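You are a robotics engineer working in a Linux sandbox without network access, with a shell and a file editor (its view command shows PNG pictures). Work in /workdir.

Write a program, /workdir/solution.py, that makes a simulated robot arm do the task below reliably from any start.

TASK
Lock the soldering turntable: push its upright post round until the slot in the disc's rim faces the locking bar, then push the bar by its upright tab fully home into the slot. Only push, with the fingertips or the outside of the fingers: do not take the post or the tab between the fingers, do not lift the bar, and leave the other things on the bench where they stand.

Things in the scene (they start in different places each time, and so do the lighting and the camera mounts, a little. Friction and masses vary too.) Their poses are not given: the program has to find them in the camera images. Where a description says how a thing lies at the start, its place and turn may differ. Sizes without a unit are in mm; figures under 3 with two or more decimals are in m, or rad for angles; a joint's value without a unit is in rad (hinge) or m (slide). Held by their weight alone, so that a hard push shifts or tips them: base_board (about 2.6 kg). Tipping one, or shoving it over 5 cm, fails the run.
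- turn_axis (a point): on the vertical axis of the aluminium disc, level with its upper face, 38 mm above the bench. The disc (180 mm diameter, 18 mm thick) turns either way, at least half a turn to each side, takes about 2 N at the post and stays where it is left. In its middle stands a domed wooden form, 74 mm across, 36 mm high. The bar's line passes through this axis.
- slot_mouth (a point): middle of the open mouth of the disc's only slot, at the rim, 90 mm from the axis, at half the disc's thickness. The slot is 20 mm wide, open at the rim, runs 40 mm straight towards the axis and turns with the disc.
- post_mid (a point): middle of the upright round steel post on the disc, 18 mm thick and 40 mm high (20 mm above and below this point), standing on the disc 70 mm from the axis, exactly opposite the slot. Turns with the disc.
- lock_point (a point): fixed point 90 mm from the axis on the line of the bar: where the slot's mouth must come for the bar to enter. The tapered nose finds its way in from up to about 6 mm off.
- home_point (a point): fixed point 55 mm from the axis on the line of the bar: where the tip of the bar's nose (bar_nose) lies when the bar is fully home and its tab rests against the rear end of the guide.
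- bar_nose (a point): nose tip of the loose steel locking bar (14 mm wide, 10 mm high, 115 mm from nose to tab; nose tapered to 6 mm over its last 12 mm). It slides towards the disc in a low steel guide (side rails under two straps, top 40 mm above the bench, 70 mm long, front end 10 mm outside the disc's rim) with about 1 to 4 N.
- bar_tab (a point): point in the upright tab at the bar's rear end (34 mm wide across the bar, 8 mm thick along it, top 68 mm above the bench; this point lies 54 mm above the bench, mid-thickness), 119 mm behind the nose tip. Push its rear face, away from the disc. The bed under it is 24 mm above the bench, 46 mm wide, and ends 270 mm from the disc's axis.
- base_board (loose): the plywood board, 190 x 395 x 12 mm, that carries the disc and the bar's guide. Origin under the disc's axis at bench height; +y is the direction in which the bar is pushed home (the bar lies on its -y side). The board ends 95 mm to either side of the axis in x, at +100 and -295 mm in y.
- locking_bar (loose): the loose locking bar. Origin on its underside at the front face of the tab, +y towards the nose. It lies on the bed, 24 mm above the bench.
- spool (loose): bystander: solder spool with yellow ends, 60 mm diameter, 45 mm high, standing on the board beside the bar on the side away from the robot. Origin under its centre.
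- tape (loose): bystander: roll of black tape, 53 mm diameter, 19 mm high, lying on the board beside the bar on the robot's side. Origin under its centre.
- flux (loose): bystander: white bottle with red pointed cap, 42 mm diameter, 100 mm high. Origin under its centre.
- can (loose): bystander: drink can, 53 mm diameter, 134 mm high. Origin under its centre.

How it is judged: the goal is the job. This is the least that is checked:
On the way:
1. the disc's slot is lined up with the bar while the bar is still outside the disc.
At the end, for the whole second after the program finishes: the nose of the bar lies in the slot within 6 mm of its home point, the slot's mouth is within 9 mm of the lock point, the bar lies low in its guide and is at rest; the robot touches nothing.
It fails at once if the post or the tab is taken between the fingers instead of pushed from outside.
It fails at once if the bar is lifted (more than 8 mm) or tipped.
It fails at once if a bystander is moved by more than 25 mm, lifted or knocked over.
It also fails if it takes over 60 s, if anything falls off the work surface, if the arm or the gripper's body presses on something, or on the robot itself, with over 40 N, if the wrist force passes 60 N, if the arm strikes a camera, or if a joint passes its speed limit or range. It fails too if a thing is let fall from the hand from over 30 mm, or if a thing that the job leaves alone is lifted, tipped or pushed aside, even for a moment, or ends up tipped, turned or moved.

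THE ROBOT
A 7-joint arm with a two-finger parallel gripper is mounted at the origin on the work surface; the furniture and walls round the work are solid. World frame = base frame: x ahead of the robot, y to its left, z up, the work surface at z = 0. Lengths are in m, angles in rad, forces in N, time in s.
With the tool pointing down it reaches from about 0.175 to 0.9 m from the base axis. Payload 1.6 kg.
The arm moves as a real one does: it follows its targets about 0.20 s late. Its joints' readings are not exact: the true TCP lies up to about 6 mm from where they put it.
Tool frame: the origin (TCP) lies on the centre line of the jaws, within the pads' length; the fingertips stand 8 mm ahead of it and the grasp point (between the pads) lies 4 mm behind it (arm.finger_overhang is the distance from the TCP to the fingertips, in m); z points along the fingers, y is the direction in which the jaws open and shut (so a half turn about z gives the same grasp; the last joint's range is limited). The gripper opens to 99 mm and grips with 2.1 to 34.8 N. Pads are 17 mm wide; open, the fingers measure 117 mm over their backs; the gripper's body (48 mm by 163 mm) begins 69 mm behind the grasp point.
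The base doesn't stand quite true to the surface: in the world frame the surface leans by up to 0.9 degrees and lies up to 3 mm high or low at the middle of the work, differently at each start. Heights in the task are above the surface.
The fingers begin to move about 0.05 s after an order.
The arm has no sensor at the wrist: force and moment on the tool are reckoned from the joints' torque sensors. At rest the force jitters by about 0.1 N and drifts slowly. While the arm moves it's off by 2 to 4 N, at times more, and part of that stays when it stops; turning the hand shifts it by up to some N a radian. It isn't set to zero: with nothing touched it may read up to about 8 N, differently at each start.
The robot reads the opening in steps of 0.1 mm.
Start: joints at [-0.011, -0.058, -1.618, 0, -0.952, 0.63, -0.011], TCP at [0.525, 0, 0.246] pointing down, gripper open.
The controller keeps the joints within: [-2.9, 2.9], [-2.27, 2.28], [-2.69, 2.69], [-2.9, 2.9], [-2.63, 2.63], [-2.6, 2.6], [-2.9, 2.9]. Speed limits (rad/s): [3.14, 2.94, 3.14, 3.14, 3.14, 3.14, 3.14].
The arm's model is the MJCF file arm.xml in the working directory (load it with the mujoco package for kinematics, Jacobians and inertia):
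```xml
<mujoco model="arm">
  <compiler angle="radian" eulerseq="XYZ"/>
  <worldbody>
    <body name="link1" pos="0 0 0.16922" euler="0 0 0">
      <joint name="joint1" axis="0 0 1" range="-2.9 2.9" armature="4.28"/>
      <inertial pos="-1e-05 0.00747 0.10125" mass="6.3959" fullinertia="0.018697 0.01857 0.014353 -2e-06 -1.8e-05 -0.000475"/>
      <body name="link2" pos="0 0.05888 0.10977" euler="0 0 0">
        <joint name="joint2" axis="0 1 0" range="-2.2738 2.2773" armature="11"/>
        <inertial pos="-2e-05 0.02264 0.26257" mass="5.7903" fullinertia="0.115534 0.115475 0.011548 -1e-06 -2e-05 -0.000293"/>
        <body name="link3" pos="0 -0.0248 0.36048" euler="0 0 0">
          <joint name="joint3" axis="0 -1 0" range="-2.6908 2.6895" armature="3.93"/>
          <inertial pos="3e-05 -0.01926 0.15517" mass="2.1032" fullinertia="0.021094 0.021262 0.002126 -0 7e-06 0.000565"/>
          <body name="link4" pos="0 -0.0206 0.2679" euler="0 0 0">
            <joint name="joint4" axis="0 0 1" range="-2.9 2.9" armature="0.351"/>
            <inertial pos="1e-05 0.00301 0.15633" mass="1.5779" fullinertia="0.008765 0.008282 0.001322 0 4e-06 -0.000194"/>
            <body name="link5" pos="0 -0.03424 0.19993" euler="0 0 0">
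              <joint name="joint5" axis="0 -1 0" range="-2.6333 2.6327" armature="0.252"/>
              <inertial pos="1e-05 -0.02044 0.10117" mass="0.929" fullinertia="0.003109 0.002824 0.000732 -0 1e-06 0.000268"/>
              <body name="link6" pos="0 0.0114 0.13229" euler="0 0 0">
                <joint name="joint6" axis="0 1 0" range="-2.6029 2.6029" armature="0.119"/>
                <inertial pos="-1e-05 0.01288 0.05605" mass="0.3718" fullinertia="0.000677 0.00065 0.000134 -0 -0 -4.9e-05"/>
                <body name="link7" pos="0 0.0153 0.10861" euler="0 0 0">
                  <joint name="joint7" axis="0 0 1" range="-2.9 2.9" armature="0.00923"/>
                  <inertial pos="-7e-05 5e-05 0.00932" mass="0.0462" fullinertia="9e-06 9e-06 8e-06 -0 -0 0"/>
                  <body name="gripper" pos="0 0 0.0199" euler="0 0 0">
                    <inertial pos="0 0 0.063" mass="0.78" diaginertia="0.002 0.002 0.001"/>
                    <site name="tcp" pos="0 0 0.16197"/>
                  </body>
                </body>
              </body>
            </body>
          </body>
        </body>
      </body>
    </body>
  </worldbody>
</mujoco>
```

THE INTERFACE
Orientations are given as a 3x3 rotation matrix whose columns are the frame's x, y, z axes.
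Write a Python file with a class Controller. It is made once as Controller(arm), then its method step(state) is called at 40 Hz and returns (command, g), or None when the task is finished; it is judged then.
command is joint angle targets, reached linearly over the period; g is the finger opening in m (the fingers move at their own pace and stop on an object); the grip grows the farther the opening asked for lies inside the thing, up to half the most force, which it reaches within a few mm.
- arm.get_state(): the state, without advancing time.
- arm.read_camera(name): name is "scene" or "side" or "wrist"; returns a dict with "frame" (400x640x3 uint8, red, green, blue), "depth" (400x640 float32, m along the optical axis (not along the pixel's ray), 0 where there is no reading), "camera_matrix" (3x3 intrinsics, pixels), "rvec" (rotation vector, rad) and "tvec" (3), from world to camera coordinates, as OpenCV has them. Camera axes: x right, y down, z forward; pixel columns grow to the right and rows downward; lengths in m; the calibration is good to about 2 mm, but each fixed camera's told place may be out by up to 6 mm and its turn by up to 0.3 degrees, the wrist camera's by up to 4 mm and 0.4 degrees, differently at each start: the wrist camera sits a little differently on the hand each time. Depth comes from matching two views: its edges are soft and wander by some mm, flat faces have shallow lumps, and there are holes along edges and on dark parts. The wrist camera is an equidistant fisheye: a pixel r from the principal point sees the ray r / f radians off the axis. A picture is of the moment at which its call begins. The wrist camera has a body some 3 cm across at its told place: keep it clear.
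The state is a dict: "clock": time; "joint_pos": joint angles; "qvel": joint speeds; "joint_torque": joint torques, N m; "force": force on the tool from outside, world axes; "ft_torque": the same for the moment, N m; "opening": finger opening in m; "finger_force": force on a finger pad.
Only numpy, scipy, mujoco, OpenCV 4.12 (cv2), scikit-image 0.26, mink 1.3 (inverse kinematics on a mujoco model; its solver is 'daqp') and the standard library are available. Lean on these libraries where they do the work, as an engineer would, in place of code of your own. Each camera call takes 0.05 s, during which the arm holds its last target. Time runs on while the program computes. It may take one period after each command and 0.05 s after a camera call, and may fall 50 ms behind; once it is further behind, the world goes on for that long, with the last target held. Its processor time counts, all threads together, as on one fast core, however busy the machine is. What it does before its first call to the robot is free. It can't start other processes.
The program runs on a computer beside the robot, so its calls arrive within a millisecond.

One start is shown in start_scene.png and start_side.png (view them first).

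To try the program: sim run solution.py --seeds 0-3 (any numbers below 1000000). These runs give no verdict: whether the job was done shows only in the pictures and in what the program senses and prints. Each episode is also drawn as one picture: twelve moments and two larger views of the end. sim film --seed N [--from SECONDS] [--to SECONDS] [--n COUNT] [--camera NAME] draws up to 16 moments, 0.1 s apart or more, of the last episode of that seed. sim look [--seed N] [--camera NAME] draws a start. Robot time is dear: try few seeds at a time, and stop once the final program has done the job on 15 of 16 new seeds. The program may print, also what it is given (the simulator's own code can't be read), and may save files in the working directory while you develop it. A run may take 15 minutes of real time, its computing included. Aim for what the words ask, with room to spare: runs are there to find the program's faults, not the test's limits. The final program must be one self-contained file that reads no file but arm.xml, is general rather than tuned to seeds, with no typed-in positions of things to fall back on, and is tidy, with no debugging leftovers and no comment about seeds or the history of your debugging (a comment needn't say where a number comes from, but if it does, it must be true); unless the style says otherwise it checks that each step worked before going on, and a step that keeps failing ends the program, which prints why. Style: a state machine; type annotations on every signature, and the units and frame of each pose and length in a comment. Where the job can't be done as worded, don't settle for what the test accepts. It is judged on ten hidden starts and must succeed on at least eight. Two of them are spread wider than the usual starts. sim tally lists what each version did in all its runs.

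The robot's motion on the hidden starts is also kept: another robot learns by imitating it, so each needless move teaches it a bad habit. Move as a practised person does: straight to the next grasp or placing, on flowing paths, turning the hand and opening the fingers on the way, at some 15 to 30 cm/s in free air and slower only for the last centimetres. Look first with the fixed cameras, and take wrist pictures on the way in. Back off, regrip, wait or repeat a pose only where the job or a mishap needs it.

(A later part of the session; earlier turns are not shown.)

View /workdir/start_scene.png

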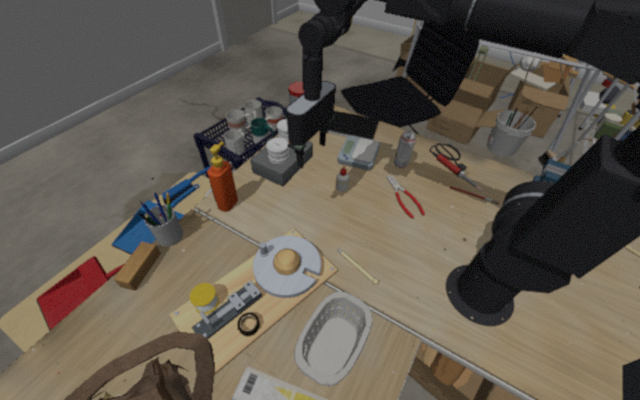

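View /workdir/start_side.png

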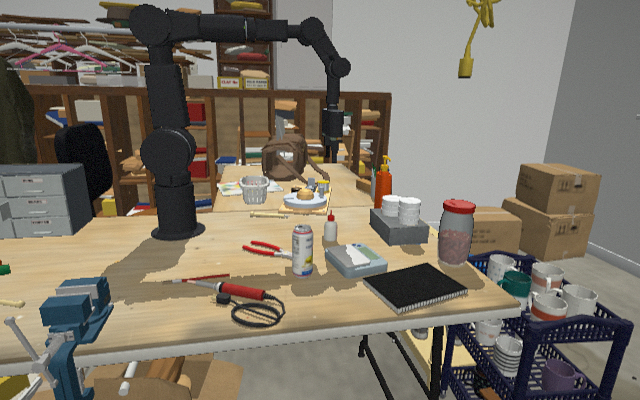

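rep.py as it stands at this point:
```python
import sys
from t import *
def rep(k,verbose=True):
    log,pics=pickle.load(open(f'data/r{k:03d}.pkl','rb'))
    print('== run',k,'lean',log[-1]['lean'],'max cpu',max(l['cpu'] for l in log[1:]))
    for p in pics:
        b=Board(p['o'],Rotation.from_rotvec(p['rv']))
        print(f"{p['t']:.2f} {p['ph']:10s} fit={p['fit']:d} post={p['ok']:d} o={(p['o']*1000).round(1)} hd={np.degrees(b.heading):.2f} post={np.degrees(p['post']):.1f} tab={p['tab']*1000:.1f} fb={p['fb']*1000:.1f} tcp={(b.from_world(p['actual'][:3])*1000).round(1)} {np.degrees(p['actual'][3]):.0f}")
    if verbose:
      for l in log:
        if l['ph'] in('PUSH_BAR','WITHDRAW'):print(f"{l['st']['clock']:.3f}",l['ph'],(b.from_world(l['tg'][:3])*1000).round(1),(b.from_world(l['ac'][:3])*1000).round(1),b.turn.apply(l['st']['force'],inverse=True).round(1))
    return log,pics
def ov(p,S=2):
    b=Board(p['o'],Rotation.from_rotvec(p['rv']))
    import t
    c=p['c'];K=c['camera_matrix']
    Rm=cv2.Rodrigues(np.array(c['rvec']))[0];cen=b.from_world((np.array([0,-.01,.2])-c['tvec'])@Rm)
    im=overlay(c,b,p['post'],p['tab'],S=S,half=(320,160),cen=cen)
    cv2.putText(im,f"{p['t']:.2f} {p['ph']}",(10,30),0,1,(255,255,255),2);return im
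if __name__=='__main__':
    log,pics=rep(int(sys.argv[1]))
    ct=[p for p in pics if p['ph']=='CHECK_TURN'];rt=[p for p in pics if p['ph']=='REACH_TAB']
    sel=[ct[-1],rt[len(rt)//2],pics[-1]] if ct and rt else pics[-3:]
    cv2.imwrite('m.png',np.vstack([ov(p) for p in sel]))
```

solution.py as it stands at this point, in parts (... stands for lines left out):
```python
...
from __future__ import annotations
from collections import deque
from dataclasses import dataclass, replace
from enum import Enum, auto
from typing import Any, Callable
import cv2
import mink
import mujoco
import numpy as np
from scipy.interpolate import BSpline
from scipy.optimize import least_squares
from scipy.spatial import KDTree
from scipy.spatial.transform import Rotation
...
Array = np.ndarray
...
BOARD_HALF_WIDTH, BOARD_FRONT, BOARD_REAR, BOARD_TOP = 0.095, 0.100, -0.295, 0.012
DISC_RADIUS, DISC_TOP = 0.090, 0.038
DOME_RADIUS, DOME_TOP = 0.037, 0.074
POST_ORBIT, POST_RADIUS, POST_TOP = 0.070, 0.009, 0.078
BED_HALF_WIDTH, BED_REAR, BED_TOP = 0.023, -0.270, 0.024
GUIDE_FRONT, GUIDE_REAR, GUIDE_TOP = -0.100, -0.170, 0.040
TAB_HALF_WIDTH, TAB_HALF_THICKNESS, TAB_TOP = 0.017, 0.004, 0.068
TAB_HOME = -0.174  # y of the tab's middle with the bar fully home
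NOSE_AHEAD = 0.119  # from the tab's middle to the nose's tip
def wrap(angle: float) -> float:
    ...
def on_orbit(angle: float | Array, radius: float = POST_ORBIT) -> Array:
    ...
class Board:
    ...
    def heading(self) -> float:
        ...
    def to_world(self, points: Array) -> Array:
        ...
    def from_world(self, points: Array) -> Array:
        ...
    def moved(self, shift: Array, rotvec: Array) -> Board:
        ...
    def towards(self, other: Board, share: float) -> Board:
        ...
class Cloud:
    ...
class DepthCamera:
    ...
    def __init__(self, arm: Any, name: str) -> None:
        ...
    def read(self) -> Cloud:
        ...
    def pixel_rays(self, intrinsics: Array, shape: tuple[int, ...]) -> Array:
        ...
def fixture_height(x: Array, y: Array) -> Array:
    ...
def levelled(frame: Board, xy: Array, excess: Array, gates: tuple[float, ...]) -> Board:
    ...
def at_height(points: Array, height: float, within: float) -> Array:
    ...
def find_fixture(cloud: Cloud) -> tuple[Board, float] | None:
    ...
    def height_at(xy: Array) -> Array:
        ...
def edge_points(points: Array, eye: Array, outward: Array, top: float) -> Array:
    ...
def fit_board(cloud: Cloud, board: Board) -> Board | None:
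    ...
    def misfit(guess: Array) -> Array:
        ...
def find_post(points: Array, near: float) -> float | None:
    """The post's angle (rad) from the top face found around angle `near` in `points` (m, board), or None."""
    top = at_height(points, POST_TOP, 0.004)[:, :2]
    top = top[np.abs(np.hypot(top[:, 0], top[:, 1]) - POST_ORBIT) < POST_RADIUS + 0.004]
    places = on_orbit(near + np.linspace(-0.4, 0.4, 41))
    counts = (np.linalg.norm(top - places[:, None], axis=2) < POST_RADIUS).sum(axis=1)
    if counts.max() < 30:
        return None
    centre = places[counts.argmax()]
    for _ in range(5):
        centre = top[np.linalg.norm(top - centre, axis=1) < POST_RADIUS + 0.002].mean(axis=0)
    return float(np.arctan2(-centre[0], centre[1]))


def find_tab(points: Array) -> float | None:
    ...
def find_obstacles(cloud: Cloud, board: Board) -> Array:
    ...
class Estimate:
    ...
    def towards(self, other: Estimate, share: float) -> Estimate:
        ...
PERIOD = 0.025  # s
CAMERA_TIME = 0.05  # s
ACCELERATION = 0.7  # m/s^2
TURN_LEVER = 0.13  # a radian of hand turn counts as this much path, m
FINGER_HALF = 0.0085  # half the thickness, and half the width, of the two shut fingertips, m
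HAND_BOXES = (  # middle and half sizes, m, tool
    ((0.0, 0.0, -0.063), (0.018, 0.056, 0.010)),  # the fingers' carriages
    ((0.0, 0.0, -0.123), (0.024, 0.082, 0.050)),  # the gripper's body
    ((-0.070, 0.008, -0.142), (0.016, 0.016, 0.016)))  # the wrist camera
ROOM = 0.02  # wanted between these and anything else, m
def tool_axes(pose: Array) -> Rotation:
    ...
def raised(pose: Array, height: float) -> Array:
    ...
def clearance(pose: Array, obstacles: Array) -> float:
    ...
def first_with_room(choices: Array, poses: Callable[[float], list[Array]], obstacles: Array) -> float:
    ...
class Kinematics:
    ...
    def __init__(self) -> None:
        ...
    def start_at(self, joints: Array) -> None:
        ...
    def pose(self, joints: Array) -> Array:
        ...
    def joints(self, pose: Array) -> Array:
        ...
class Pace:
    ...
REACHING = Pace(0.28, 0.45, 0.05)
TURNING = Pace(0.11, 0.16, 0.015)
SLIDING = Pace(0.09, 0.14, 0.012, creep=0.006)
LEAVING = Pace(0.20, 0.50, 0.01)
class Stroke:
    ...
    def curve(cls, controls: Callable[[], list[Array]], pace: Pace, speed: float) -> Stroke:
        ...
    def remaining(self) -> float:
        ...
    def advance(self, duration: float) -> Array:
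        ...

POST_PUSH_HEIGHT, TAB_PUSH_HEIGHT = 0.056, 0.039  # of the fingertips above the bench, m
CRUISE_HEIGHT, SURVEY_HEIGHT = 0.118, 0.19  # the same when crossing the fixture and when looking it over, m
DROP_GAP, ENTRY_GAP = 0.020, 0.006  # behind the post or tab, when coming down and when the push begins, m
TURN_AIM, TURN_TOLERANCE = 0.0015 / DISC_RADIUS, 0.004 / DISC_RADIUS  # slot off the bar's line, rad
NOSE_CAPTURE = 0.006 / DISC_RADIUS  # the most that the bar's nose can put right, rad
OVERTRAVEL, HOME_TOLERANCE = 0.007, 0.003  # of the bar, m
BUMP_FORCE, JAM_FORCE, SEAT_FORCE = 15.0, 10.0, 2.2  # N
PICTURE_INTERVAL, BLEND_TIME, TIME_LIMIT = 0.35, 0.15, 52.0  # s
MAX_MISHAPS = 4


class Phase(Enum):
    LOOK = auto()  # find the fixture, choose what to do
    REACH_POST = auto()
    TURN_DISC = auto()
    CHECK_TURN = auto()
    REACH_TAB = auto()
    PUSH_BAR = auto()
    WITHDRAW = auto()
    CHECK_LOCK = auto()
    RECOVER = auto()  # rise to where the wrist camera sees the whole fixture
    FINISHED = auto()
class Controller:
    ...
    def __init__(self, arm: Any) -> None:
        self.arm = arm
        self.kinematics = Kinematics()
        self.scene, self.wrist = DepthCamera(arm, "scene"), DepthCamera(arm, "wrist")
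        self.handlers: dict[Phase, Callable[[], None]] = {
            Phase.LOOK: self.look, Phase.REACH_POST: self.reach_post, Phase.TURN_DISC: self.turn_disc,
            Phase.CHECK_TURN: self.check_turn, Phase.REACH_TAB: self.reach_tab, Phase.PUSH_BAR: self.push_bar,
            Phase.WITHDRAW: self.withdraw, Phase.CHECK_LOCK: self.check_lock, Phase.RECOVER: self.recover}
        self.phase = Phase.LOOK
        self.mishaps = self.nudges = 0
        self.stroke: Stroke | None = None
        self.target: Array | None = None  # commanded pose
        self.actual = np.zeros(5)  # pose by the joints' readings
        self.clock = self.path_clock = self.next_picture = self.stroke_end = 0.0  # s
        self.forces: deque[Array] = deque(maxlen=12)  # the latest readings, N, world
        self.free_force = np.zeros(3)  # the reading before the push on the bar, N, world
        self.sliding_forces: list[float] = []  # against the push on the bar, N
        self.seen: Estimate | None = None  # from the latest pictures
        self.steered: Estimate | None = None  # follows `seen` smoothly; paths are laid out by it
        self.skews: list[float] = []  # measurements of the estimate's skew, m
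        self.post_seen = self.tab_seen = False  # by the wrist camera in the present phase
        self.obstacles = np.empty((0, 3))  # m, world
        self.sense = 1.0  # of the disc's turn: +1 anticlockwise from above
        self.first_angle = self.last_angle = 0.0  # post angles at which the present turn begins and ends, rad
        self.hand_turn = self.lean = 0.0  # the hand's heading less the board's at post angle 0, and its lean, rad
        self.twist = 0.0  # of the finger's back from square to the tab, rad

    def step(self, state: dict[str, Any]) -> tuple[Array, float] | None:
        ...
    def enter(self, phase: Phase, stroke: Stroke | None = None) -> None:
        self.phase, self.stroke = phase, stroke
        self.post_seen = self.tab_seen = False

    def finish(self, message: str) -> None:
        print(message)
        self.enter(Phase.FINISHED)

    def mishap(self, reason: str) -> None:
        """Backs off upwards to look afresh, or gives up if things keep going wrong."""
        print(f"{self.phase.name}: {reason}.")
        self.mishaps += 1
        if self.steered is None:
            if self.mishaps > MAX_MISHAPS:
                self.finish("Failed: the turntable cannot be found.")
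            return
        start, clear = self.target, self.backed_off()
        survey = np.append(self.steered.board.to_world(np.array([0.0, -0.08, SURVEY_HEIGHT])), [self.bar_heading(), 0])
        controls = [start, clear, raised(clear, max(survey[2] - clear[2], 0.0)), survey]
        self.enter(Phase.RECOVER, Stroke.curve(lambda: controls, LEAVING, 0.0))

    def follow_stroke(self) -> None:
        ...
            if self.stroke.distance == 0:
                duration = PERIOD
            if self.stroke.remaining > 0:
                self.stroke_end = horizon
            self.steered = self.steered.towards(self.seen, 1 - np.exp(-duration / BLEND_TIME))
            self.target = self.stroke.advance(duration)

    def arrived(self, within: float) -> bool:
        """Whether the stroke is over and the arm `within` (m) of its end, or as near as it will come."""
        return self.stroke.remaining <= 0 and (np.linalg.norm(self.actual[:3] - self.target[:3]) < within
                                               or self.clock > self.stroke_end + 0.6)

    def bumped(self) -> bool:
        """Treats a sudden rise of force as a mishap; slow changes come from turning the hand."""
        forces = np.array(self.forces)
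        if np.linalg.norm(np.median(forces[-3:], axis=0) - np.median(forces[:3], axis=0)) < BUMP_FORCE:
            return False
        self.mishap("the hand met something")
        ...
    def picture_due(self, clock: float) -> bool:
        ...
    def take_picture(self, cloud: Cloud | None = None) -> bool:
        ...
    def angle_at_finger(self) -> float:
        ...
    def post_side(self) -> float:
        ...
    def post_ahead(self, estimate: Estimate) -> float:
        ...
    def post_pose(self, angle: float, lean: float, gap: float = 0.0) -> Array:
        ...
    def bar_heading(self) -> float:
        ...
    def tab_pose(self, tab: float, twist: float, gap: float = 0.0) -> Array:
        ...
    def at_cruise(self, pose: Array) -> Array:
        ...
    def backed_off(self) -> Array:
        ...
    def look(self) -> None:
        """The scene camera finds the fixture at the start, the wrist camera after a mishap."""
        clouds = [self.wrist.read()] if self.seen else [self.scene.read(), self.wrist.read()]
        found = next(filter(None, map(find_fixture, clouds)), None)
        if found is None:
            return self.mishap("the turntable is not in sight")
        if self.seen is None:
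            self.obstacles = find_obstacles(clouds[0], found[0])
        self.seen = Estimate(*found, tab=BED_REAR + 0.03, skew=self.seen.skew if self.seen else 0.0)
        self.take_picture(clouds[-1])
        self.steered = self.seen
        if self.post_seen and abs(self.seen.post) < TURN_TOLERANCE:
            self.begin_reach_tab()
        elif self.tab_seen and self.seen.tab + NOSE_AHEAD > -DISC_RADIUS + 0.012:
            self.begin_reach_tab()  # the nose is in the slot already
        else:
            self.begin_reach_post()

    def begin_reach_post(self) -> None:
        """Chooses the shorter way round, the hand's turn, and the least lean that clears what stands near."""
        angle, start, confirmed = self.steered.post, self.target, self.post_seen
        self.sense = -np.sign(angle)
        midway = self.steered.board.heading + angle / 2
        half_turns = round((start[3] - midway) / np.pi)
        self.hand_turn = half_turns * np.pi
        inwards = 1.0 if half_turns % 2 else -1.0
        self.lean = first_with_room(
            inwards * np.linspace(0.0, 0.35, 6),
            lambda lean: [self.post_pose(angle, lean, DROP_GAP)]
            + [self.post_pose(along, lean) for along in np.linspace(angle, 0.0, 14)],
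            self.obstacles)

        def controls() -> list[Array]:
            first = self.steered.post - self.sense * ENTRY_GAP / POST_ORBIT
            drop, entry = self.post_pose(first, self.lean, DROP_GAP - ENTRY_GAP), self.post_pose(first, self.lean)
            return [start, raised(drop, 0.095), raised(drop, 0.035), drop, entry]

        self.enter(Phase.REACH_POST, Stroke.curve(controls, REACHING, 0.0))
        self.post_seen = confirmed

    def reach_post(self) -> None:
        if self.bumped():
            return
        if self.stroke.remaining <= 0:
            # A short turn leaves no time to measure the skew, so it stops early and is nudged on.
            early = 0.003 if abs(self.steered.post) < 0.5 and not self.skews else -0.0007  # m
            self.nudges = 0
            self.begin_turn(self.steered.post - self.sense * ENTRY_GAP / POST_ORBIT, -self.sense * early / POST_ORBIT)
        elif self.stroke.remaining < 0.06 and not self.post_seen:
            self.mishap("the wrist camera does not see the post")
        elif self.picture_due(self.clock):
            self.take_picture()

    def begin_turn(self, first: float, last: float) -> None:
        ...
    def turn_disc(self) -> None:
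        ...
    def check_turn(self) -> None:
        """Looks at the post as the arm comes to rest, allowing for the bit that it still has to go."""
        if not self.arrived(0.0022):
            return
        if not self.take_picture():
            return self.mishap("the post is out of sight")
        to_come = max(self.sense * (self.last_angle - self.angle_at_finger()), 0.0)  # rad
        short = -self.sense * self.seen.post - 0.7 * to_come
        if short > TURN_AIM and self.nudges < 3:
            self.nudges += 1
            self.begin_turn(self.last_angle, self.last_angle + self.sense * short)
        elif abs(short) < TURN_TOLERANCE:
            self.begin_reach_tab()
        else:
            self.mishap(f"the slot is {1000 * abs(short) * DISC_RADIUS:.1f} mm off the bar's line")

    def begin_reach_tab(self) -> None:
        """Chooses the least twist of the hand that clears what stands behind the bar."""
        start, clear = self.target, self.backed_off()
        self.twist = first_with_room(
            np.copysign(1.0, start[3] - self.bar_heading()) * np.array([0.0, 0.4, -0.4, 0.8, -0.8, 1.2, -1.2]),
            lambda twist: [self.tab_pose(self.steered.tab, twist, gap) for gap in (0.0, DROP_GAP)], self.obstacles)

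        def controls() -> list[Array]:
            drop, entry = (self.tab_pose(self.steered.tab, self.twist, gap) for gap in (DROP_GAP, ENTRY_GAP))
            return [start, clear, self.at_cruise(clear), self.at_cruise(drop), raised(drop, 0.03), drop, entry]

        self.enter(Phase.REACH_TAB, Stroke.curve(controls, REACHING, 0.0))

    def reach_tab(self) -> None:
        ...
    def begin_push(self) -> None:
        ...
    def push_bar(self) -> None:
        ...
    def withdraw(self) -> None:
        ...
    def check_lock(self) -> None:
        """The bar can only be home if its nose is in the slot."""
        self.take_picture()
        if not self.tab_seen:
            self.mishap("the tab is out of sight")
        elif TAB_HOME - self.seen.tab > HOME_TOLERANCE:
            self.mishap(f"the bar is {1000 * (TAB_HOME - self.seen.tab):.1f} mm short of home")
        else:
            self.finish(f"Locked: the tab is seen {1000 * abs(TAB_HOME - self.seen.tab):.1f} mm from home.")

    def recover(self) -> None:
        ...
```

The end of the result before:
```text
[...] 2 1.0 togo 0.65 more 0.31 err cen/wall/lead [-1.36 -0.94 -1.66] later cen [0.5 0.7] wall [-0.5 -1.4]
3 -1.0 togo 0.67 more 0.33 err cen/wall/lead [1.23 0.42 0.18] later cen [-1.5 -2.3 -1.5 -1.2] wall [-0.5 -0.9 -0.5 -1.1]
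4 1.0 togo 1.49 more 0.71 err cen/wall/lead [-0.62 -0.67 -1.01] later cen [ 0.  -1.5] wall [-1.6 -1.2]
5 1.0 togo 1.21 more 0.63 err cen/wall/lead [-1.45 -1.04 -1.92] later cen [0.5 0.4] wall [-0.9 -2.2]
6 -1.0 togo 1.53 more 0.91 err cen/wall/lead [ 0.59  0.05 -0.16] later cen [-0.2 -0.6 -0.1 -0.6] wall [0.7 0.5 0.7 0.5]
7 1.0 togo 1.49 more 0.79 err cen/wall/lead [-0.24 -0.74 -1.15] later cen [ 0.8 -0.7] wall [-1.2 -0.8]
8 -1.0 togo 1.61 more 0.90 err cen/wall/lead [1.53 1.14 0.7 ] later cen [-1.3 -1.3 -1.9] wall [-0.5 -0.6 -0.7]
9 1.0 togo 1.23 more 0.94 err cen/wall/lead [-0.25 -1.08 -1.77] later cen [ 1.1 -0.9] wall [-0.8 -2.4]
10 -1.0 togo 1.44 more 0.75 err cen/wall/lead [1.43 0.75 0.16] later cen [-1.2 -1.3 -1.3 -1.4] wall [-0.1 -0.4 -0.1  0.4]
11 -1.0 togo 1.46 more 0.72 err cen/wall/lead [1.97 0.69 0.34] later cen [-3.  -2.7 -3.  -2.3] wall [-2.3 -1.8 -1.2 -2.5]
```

```bash
cd /workdir; python - <<'E'
s=open('solution.py').read()
def R(a,b):
    global s
    assert s.count(a)==1,(s.count(a),a)
    s=s.replace(a,b)
R('''    """The post's angle (rad) from the top face found around angle `near` in `points` (m, board), or None."""
''','''    """The post's angle (rad), sought around angle `near` (rad) in `points` (m, board), or None.

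    Its top face finds it.  Its wall, where that shows, places it better, as a finger may hide part of the top.
    """
''')
R('''    return float(np.arctan2(-centre[0], centre[1]))
''','''    wall = at_height(points, POST_TOP - 0.018, 0.013)[:, :2]
    wall = wall[np.linalg.norm(wall - centre, axis=1) < POST_RADIUS + 0.002]
    if len(wall) >= 100:
        centre = least_squares(lambda xy: np.linalg.norm(wall - xy, axis=1) - (POST_RADIUS - 0.0004),  # blur slims it
                               centre, loss="cauchy", f_scale=0.0005, ftol=1e-4).x
    return float(np.arctan2(-centre[0], centre[1]))
''')
R("0.7 * to_come","0.5 * to_come");R("else -0.0007","else -0.0009")
R('''        self.phase, self.stroke = phase, stroke
        self.post_seen = self.tab_seen = False
''','''        self.phase, self.stroke = phase, stroke
''')
R("# by the wrist camera in the present phase","# by the wrist camera, and still to be trusted")
R('''        self.take_picture(clouds[-1])
        self.steered = self.seen
        if self.post_seen and''','''        self.post_seen = self.tab_seen = False
        self.take_picture(clouds[-1])
        self.steered = self.seen
        if self.tab_seen and TAB_HOME - self.seen.tab < HOME_TOLERANCE:
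            self.report_locked()
        elif self.post_seen and''')
R("angle, start, confirmed = self.steered.post, self.target, self.post_seen","angle, start = self.steered.post, self.target")
R("        self.post_seen = confirmed\n","")
R('''            start, clear = self.target, self.backed_off()
            controls = [start, clear, raised(clear, 0.02), raised(clear, 0.05)]
            self.enter(Phase.WITHDRAW, Stroke.curve(lambda: controls, LEAVING, 0.0))
''','''            self.begin_withdraw()

    def begin_withdraw(self) -> None:
        """Draws back and up, undoing any twist so that the wrist camera sees both tab and disc."""
        start, clear = self.target, self.backed_off()
        controls = [start, clear, raised(clear, 0.025), raised(clear, 0.05) - np.array([0, 0, 0, self.twist, 0])]
        self.enter(Phase.WITHDRAW, Stroke.curve(lambda: controls, LEAVING, 0.0))
''')
R('''in the slot."""
        self.take_picture()
''','''in the slot."""
        self.tab_seen = False
        self.take_picture()
''')
R('''            self.finish(f"Locked: the tab is seen {1000 * abs(TAB_HOME - self.seen.tab):.1f} mm from home.")
''','''            self.report_locked()
''')
R('''    def mishap(self''','''    def report_locked(self) -> None:
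        self.finish(f"Locked: the tab is seen {1000 * abs(TAB_HOME - self.seen.tab):.1f} mm from home.")

    def mishap(self''')
R("15.0, 10.0, 2.2","15.0, 9.0, 2.2")
R('''    def arrived(self, within: float) -> bool:
        """Whether the stroke is over and the arm `within` (m) of its end, or as near as it will come."""
        return self.stroke.remaining <= 0 and (np.linalg.norm(self.actual[:3] - self.target[:3]) < within
                                               or self.clock > self.stroke_end + 0.6)
''','''    def arrived(self, within: float) -> bool:
        """Whether the stroke is over and the arm `within` (m) of its end, or as near as it will come."""
        if self.stroke.remaining > 0:
            return False
        return bool(np.linalg.norm(self.actual[:3] - self.target[:3]) < within) or self.clock > self.stroke_end + 0.6
''')
open('solution.py','w').write(s)
d=s+open('devtail.py').read()
open('dev.py','w').write(d)
open('fa.py','w').write(d+"\ndef first_with_room(c,p,o): return float(c[-1] if len(c)==6 else c[3])\n")
E
sim run fa.py --seeds 7-7; sim run fa.py --seeds 4-4; sim run dev.py --seeds 5-5; sim run dev.py --seeds 8-8;python - <<'E'
from rep import *
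ims=[]
for k in (12,13,14,15):
    log,pics=rep(k,False);rt=[p for p in pics if p['ph']=='REACH_TAB']
    ims.append(np.hstack([ov(rt[2]),ov(pics[-1])]))
cv2.imwrite('m.png',cv2.resize(np.vstack(ims),None,fx=.7,fy=.7,interpolation=cv2.INTER_AREA))
E
```

View /workdir/m.png

```text
seed 7: ran (9.7 s)
  peaks (forces smoothed over 0.04 s; joint_speed as a share of its limit): {'wrist_N': 5.7, 'joint_speed': 0.7}
  printed:
    Locked: the tab is seen 0.0 mm from home.
    log 12
seed 7 drawn, picture: /workdir/pics/film_22_7.png
1 run
seed 4: ran (9.45 s)
  peaks (forces smoothed over 0.04 s; joint_speed as a share of its limit): {'wrist_N': 6.04, 'joint_speed': 0.52}
  printed:
    Locked: the tab is seen 0.8 mm from home.
    log 13
seed 4 drawn, picture: /workdir/pics/film_23_4.png
1 run
seed 5: ran (8.52 s)
  peaks (forces smoothed over 0.04 s; joint_speed as a share of its limit): {'wrist_N': 5.82, 'joint_speed': 0.45}
  printed:
    Locked: the tab is seen 0.3 mm from home.
    log 14
seed 5 drawn, picture: /workdir/pics/film_24_5.png
1 run
seed 8: ran (8.55 s)
  peaks (forces smoothed over 0.04 s; joint_speed as a share of its limit): {'wrist_N': 5.56, 'joint_speed': 0.6}
  printed:
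    Locked: the tab is seen 0.6 mm from home.
    log 15
seed 8 drawn, picture: /workdir/pics/film_25_8.png
1 run
== run 12 lean (-0.35, -0.8) max cpu 0.01903950600000004
0.00 LOOK       fit=1 post=1 o=[553.  110.6   6.2] hd=-103.01 post=127.0 tab=-241.6 fb=0.0 tcp=[  1.3 113.2 240.1] 0
0.35 REACH_POST fit=1 post=1 o=[553.1 110.6   6.2] hd=-102.87 post=126.8 tab=-241.3 fb=0.0 tcp=[  0.5 110.  238.3] 1
0.70 REACH_POST fit=1 post=1 o=[553.9 110.2   6.5] hd=-103.06 post=127.3 tab=-242.4 fb=0.0 tcp=[ -8.2  59.4 214.6] 9
1.05 REACH_POST fit=1 post=1 o=[555.4 110.2   7. ] hd=-102.96 post=127.8 tab=-241.6 fb=0.0 tcp=[-20.7 -18.  172.2] 21
1.40 REACH_POST fit=1 post=1 o=[556.7 110.7   7.4] hd=-102.84 post=127.5 tab=-240.8 fb=0.0 tcp=[-27.4 -66.6 106.9] 29
1.75 TURN_DISC  fit=1 post=1 o=[556.4 111.2   7.3] hd=-103.02 post=127.4 tab=-240.4 fb=0.0 tcp=[-39.7 -63.9  66.1] 29
2.10 TURN_DISC  fit=1 post=1 o=[556.6 111.6   7.4] hd=-102.91 post=108.6 tab=-240.8 fb=0.0 tcp=[-63.9 -38.9  64.6] 5
2.45 TURN_DISC  fit=1 post=1 o=[556.1 112.2   7.7] hd=-103.01 post=78.6 tab=-240.8 fb=1.0 tcp=[-75.8  -1.2  64.5] -26
2.80 TURN_DISC  fit=1 post=1 o=[556.1 112.9   7.5] hd=-103.16 post=48.5 tab=-240.8 fb=1.2 tcp=[-66.4  37.7  64.7] -57
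3.15 TURN_DISC  fit=1 post=1 o=[556.6 113.2   7.7] hd=-102.91 post=19.6 tab=-240.8 fb=1.4 tcp=[-40.1  64.8  64.9] -86
3.73 CHECK_TURN fit=1 post=1 o=[556.9 112.6   7.7] hd=-103.53 post=0.4 tab=-240.8 fb=1.5 tcp=[-17.2  73.5  64.7] -103
4.08 REACH_TAB  fit=1 post=1 o=[556.8 112.5   7.8] hd=-102.84 post=-0.6 tab=-240.8 fb=1.5 tcp=[-17.6  73.8  69.7] -104
4.42 REACH_TAB  fit=1 post=1 o=[557.1 112.5   7. ] hd=-103.27 post=0.6 tab=-240.8 fb=1.5 tcp=[-23.7  23.9 109.5] -97
4.78 REACH_TAB  fit=1 post=1 o=[558.  113.5   6.1] hd=-102.95 post=0.0 tab=-240.8 fb=1.5 tcp=[-16.5 -64.  125.5] -86
5.12 REACH_TAB  fit=1 post=0 o=[559.2 114.3   5.8] hd=-102.85 post=0.0 tab=-240.8 fb=1.5 tcp=[  -9.1 -156.   126.2] -74
5.47 REACH_TAB  fit=1 post=0 o=[560.6 114.3   5.2] hd=-102.77 post=0.0 tab=-242.1 fb=1.5 tcp=[  -1.9 -248.2  112.4] -62
8.35 CHECK_LOCK fit=1 post=1 o=[559.  113.9   6.5] hd=-102.82 post=-0.5 tab=-174.0 fb=1.5 tcp=[  -1.6 -195.3  102.7] -16
== run 13 lean (0.35, 0.8) max cpu 0.018791286000000018
0.00 LOOK       fit=1 post=1 o=[504.7   1.8   3. ] hd=-106.95 post=-152.1 tab=-221.0 fb=0.0 tcp=[-18.8  -2.3 242.9] 0
0.35 REACH_POST fit=1 post=1 o=[505.    2.1   3. ] hd=-106.98 post=-150.8 tab=-221.4 fb=0.0 tcp=[-17.9  -2.8 241.6] -2
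0.70 REACH_POST fit=1 post=1 o=[505.4   2.6   2.7] hd=-107.13 post=-151.2 tab=-221.0 fb=0.0 tcp=[-13.1 -23.4 218.5] -24
1.05 REACH_POST fit=1 post=1 o=[506.2   2.8   2.3] hd=-106.96 post=-151.8 tab=-220.5 fb=0.0 tcp=[ -6.1 -54.1 175.2] -57
1.40 REACH_POST fit=1 post=1 o=[506.5   3.    2.2] hd=-107.02 post=-151.5 tab=-220.5 fb=0.0 tcp=[ -1.3 -74.4 113.2] -81
1.75 TURN_DISC  fit=1 post=1 o=[506.3   3.1   2.2] hd=-106.76 post=-151.7 tab=-220.5 fb=0.0 tcp=[  9.9 -75.4  66.7] -83
2.10 TURN_DISC  fit=1 post=1 o=[505.9   3.5   2.2] hd=-106.85 post=-137.0 tab=-220.5 fb=0.0 tcp=[ 37.9 -65.7  65.4] -62
2.45 TURN_DISC  fit=1 post=1 o=[505.2   3.9   2.3] hd=-107.14 post=-104.4 tab=-220.4 fb=0.3 tcp=[ 66.4 -34.9  64.3] -30
2.80 TURN_DISC  fit=1 post=1 o=[504.9   4.1   2.5] hd=-107.17 post=-72.3 tab=-220.4 fb=0.3 tcp=[74.9  5.8 63.8] 1
3.15 TURN_DISC  fit=1 post=1 o=[504.5   3.6   2.6] hd=-106.69 post=-41.3 tab=-220.4 fb=0.3 tcp=[61.3 43.6 63.7] 32
3.50 TURN_DISC  fit=1 post=1 o=[504.3   3.1   2.8] hd=-107.04 post=-13.9 tab=-220.4 fb=0.2 tcp=[34.3 66.8 63.8] 59
3.90 CHECK_TURN fit=1 post=1 o=[504.4   2.9   2.8] hd=-106.69 post=-1.0 tab=-220.4 fb=0.3 tcp=[18.6 73.8 64.1] 73
4.25 REACH_TAB  fit=1 post=1 o=[504.2   2.8   2.9] hd=-106.99 post=0.4 tab=-220.4 fb=0.3 tcp=[20.7 74.8 69.5] 74
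4.60 REACH_TAB  fit=1 post=1 o=[504.9   3.    3. ] hd=-107.13 post=0.3 tab=-220.4 fb=0.3 tcp=[ 22.3  25.3 110.8] 67
4.95 REACH_TAB  fit=1 post=0 o=[506.2   3.3   3.2] hd=-107.08 post=0.3 tab=-220.4 fb=0.3 tcp=[ 16.8 -62.8 123.3] 55
5.30 REACH_TAB  fit=0 post=0 o=[506.2   3.3   3.2] hd=-107.08 post=0.3 tab=-220.4 fb=0.3 tcp=[   8.6 -155.3  123.4] 42
5.65 REACH_TAB  fit=0 post=0 o=[506.2   3.3   3.2] hd=-107.08 post=0.3 tab=-220.4 fb=0.3 tcp=[   0.3 -240.8  102.9] 31
8.10 CHECK_LOCK fit=1 post=1 o=[509.2   4.    2.6] hd=-106.94 post=-0.9 tab=-173.2 fb=0.3 tcp=[   2.5 -195.6  102.6] -14
== run 14 lean (-0.0, -0.0) max cpu 0.01904604700000001
0.00 LOOK       fit=1 post=1 o=[537.6  33.2  -1.8] hd=-101.52 post=62.0 tab=-232.8 fb=0.0 tcp=[  5.3  33.1 248.1] 0
0.35 REACH_POST fit=1 post=1 o=[537.6  33.   -1.7] hd=-101.57 post=62.4 tab=-232.9 fb=0.0 tcp=[  3.4  32.1 246.1] -1
0.70 REACH_POST fit=1 post=1 o=[537.3  32.8  -1.7] hd=-101.50 post=61.9 tab=-232.5 fb=0.0 tcp=[-28.2  17.1 208.5] -15
1.05 REACH_POST fit=1 post=1 o=[536.9  32.4  -1.4] hd=-101.46 post=62.0 tab=-232.5 fb=0.0 tcp=[-67.   -1.3 134.3] -32
1.43 TURN_DISC  fit=1 post=1 o=[536.9  32.3  -1.3] hd=-101.52 post=62.2 tab=-232.5 fb=0.0 tcp=[-71.    2.8  71.6] -34
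1.77 TURN_DISC  fit=1 post=1 o=[536.3  31.9  -1.4] hd=-101.51 post=54.8 tab=-232.5 fb=0.0 tcp=[-68.1  25.8  65.2] -49
2.12 TURN_DISC  fit=1 post=1 o=[534.6  32.4  -1.1] hd=-101.52 post=26.5 tab=-232.5 fb=0.0 tcp=[-47.9  55.5  65.3] -78
2.88 CHECK_TURN fit=1 post=1 o=[533.5  32.3  -0.9] hd=-101.43 post=1.7 tab=-232.5 fb=-0.6 tcp=[-20.1  69.6  65. ] -102
3.23 REACH_TAB  fit=1 post=1 o=[533.4  32.5  -0.9] hd=-101.00 post=0.1 tab=-232.5 fb=-0.6 tcp=[-19.8  69.9  68.8] -102
3.58 REACH_TAB  fit=1 post=1 o=[534.5  32.8  -1.1] hd=-101.73 post=1.1 tab=-232.5 fb=-0.6 tcp=[-26.2  25.2 107.9] -90
3.92 REACH_TAB  fit=1 post=1 o=[536.1  33.2  -1.2] hd=-101.55 post=0.8 tab=-232.5 fb=-0.6 tcp=[-17.3 -54.7 122.6] -68
4.28 REACH_TAB  fit=1 post=1 o=[537.7  33.9  -1.2] hd=-101.52 post=0.7 tab=-231.4 fb=-0.6 tcp=[  -9.4 -137.1  124.1] -46
4.62 REACH_TAB  fit=1 post=1 o=[539.2  34.4  -1.2] hd=-101.54 post=0.2 tab=-233.2 fb=-0.6 tcp=[  -2.2 -219.7  116.3] -24
4.97 REACH_TAB  fit=1 post=0 o=[540.3  35.8  -0.7] hd=-101.51 post=0.2 tab=-234.2 fb=-0.6 tcp=[   1.5 -260.4   69.2] -12
7.17 CHECK_LOCK fit=1 post=1 o=[539.5  34.8  -0.8] hd=-101.53 post=-0.2 tab=-174.3 fb=-0.6 tcp=[  -1.1 -196.4  102.4] -12
== run 15 lean (0.0, 0.0) max cpu 0.01803545800000006
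0.00 LOOK       fit=1 post=1 o=[536.1 103.9   4. ] hd=-87.09 post=-83.2 tab=-229.9 fb=0.0 tcp=[ 17.  106.4 241. ] -0
0.35 REACH_POST fit=1 post=1 o=[535.9 104.2   3.9] hd=-87.13 post=-83.0 tab=-230.1 fb=0.0 tcp=[ 17.3 103.7 239.6] 0
0.70 REACH_POST fit=1 post=1 o=[536.3 105.1   4.4] hd=-87.15 post=-83.4 tab=-229.9 fb=0.0 tcp=[ 35.9  55.6 206.9] 2
1.05 REACH_POST fit=1 post=1 o=[536.9 106.6   4.7] hd=-87.25 post=-82.6 tab=-229.8 fb=0.0 tcp=[ 60.3 -10.8 146.3] 4
1.40 REACH_POST fit=1 post=1 o=[537.  107.4   4.6] hd=-87.09 post=-82.4 tab=-229.7 fb=0.0 tcp=[ 67.6 -23.9  78.9] 5
1.75 TURN_DISC  fit=1 post=1 o=[536.7 106.9   4.5] hd=-87.23 post=-81.9 tab=-228.8 fb=0.0 tcp=[70.5 -5.6 65.4] 13
2.10 TURN_DISC  fit=1 post=1 o=[536.5 105.4   4.4] hd=-87.37 post=-52.9 tab=-228.8 fb=0.0 tcp=[64.3 29.3 65.2] 43
2.45 TURN_DISC  fit=1 post=1 o=[536.9 103.9   4.1] hd=-87.45 post=-23.0 tab=-228.8 fb=2.1 tcp=[40.8 57.2 65.1] 72
2.95 CHECK_TURN fit=1 post=1 o=[537.4 103.2   3.9] hd=-87.15 post=-1.7 tab=-228.8 fb=2.2 tcp=[17.1 68.7 64.6] 92
3.30 REACH_TAB  fit=1 post=1 o=[537.5 103.1   3.9] hd=-87.18 post=-0.8 tab=-228.8 fb=2.2 tcp=[19.4 68.6 70.1] 93
3.65 REACH_TAB  fit=1 post=1 o=[537.7 103.9   4.3] hd=-87.10 post=-0.6 tab=-228.8 fb=2.2 tcp=[ 21.4  26.3 108.8] 81
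4.00 REACH_TAB  fit=1 post=0 o=[538.  105.9   4.8] hd=-87.19 post=-0.6 tab=-228.4 fb=2.2 tcp=[ 16.5 -51.7 122.3] 59
4.35 REACH_TAB  fit=1 post=0 o=[538.1 107.5   4.9] hd=-87.26 post=-0.6 tab=-230.2 fb=2.2 tcp=[   9.8 -133.6  123.8] 36
4.70 REACH_TAB  fit=1 post=1 o=[538.8 109.4   5. ] hd=-87.20 post=-0.4 tab=-231.3 fb=2.2 tcp=[   2.9 -216.6  114.9] 13
5.05 REACH_TAB  fit=1 post=0 o=[538.9 110.4   4.6] hd=-87.16 post=-0.4 tab=-233.0 fb=2.2 tcp=[   0.  -255.6   66.9] 3
7.20 CHECK_LOCK fit=1 post=1 o=[539.1 109.3   4.8] hd=-87.19 post=-1.6 tab=-173.4 fb=2.2 tcp=[  -0.4 -192.5  102.4] 3
```

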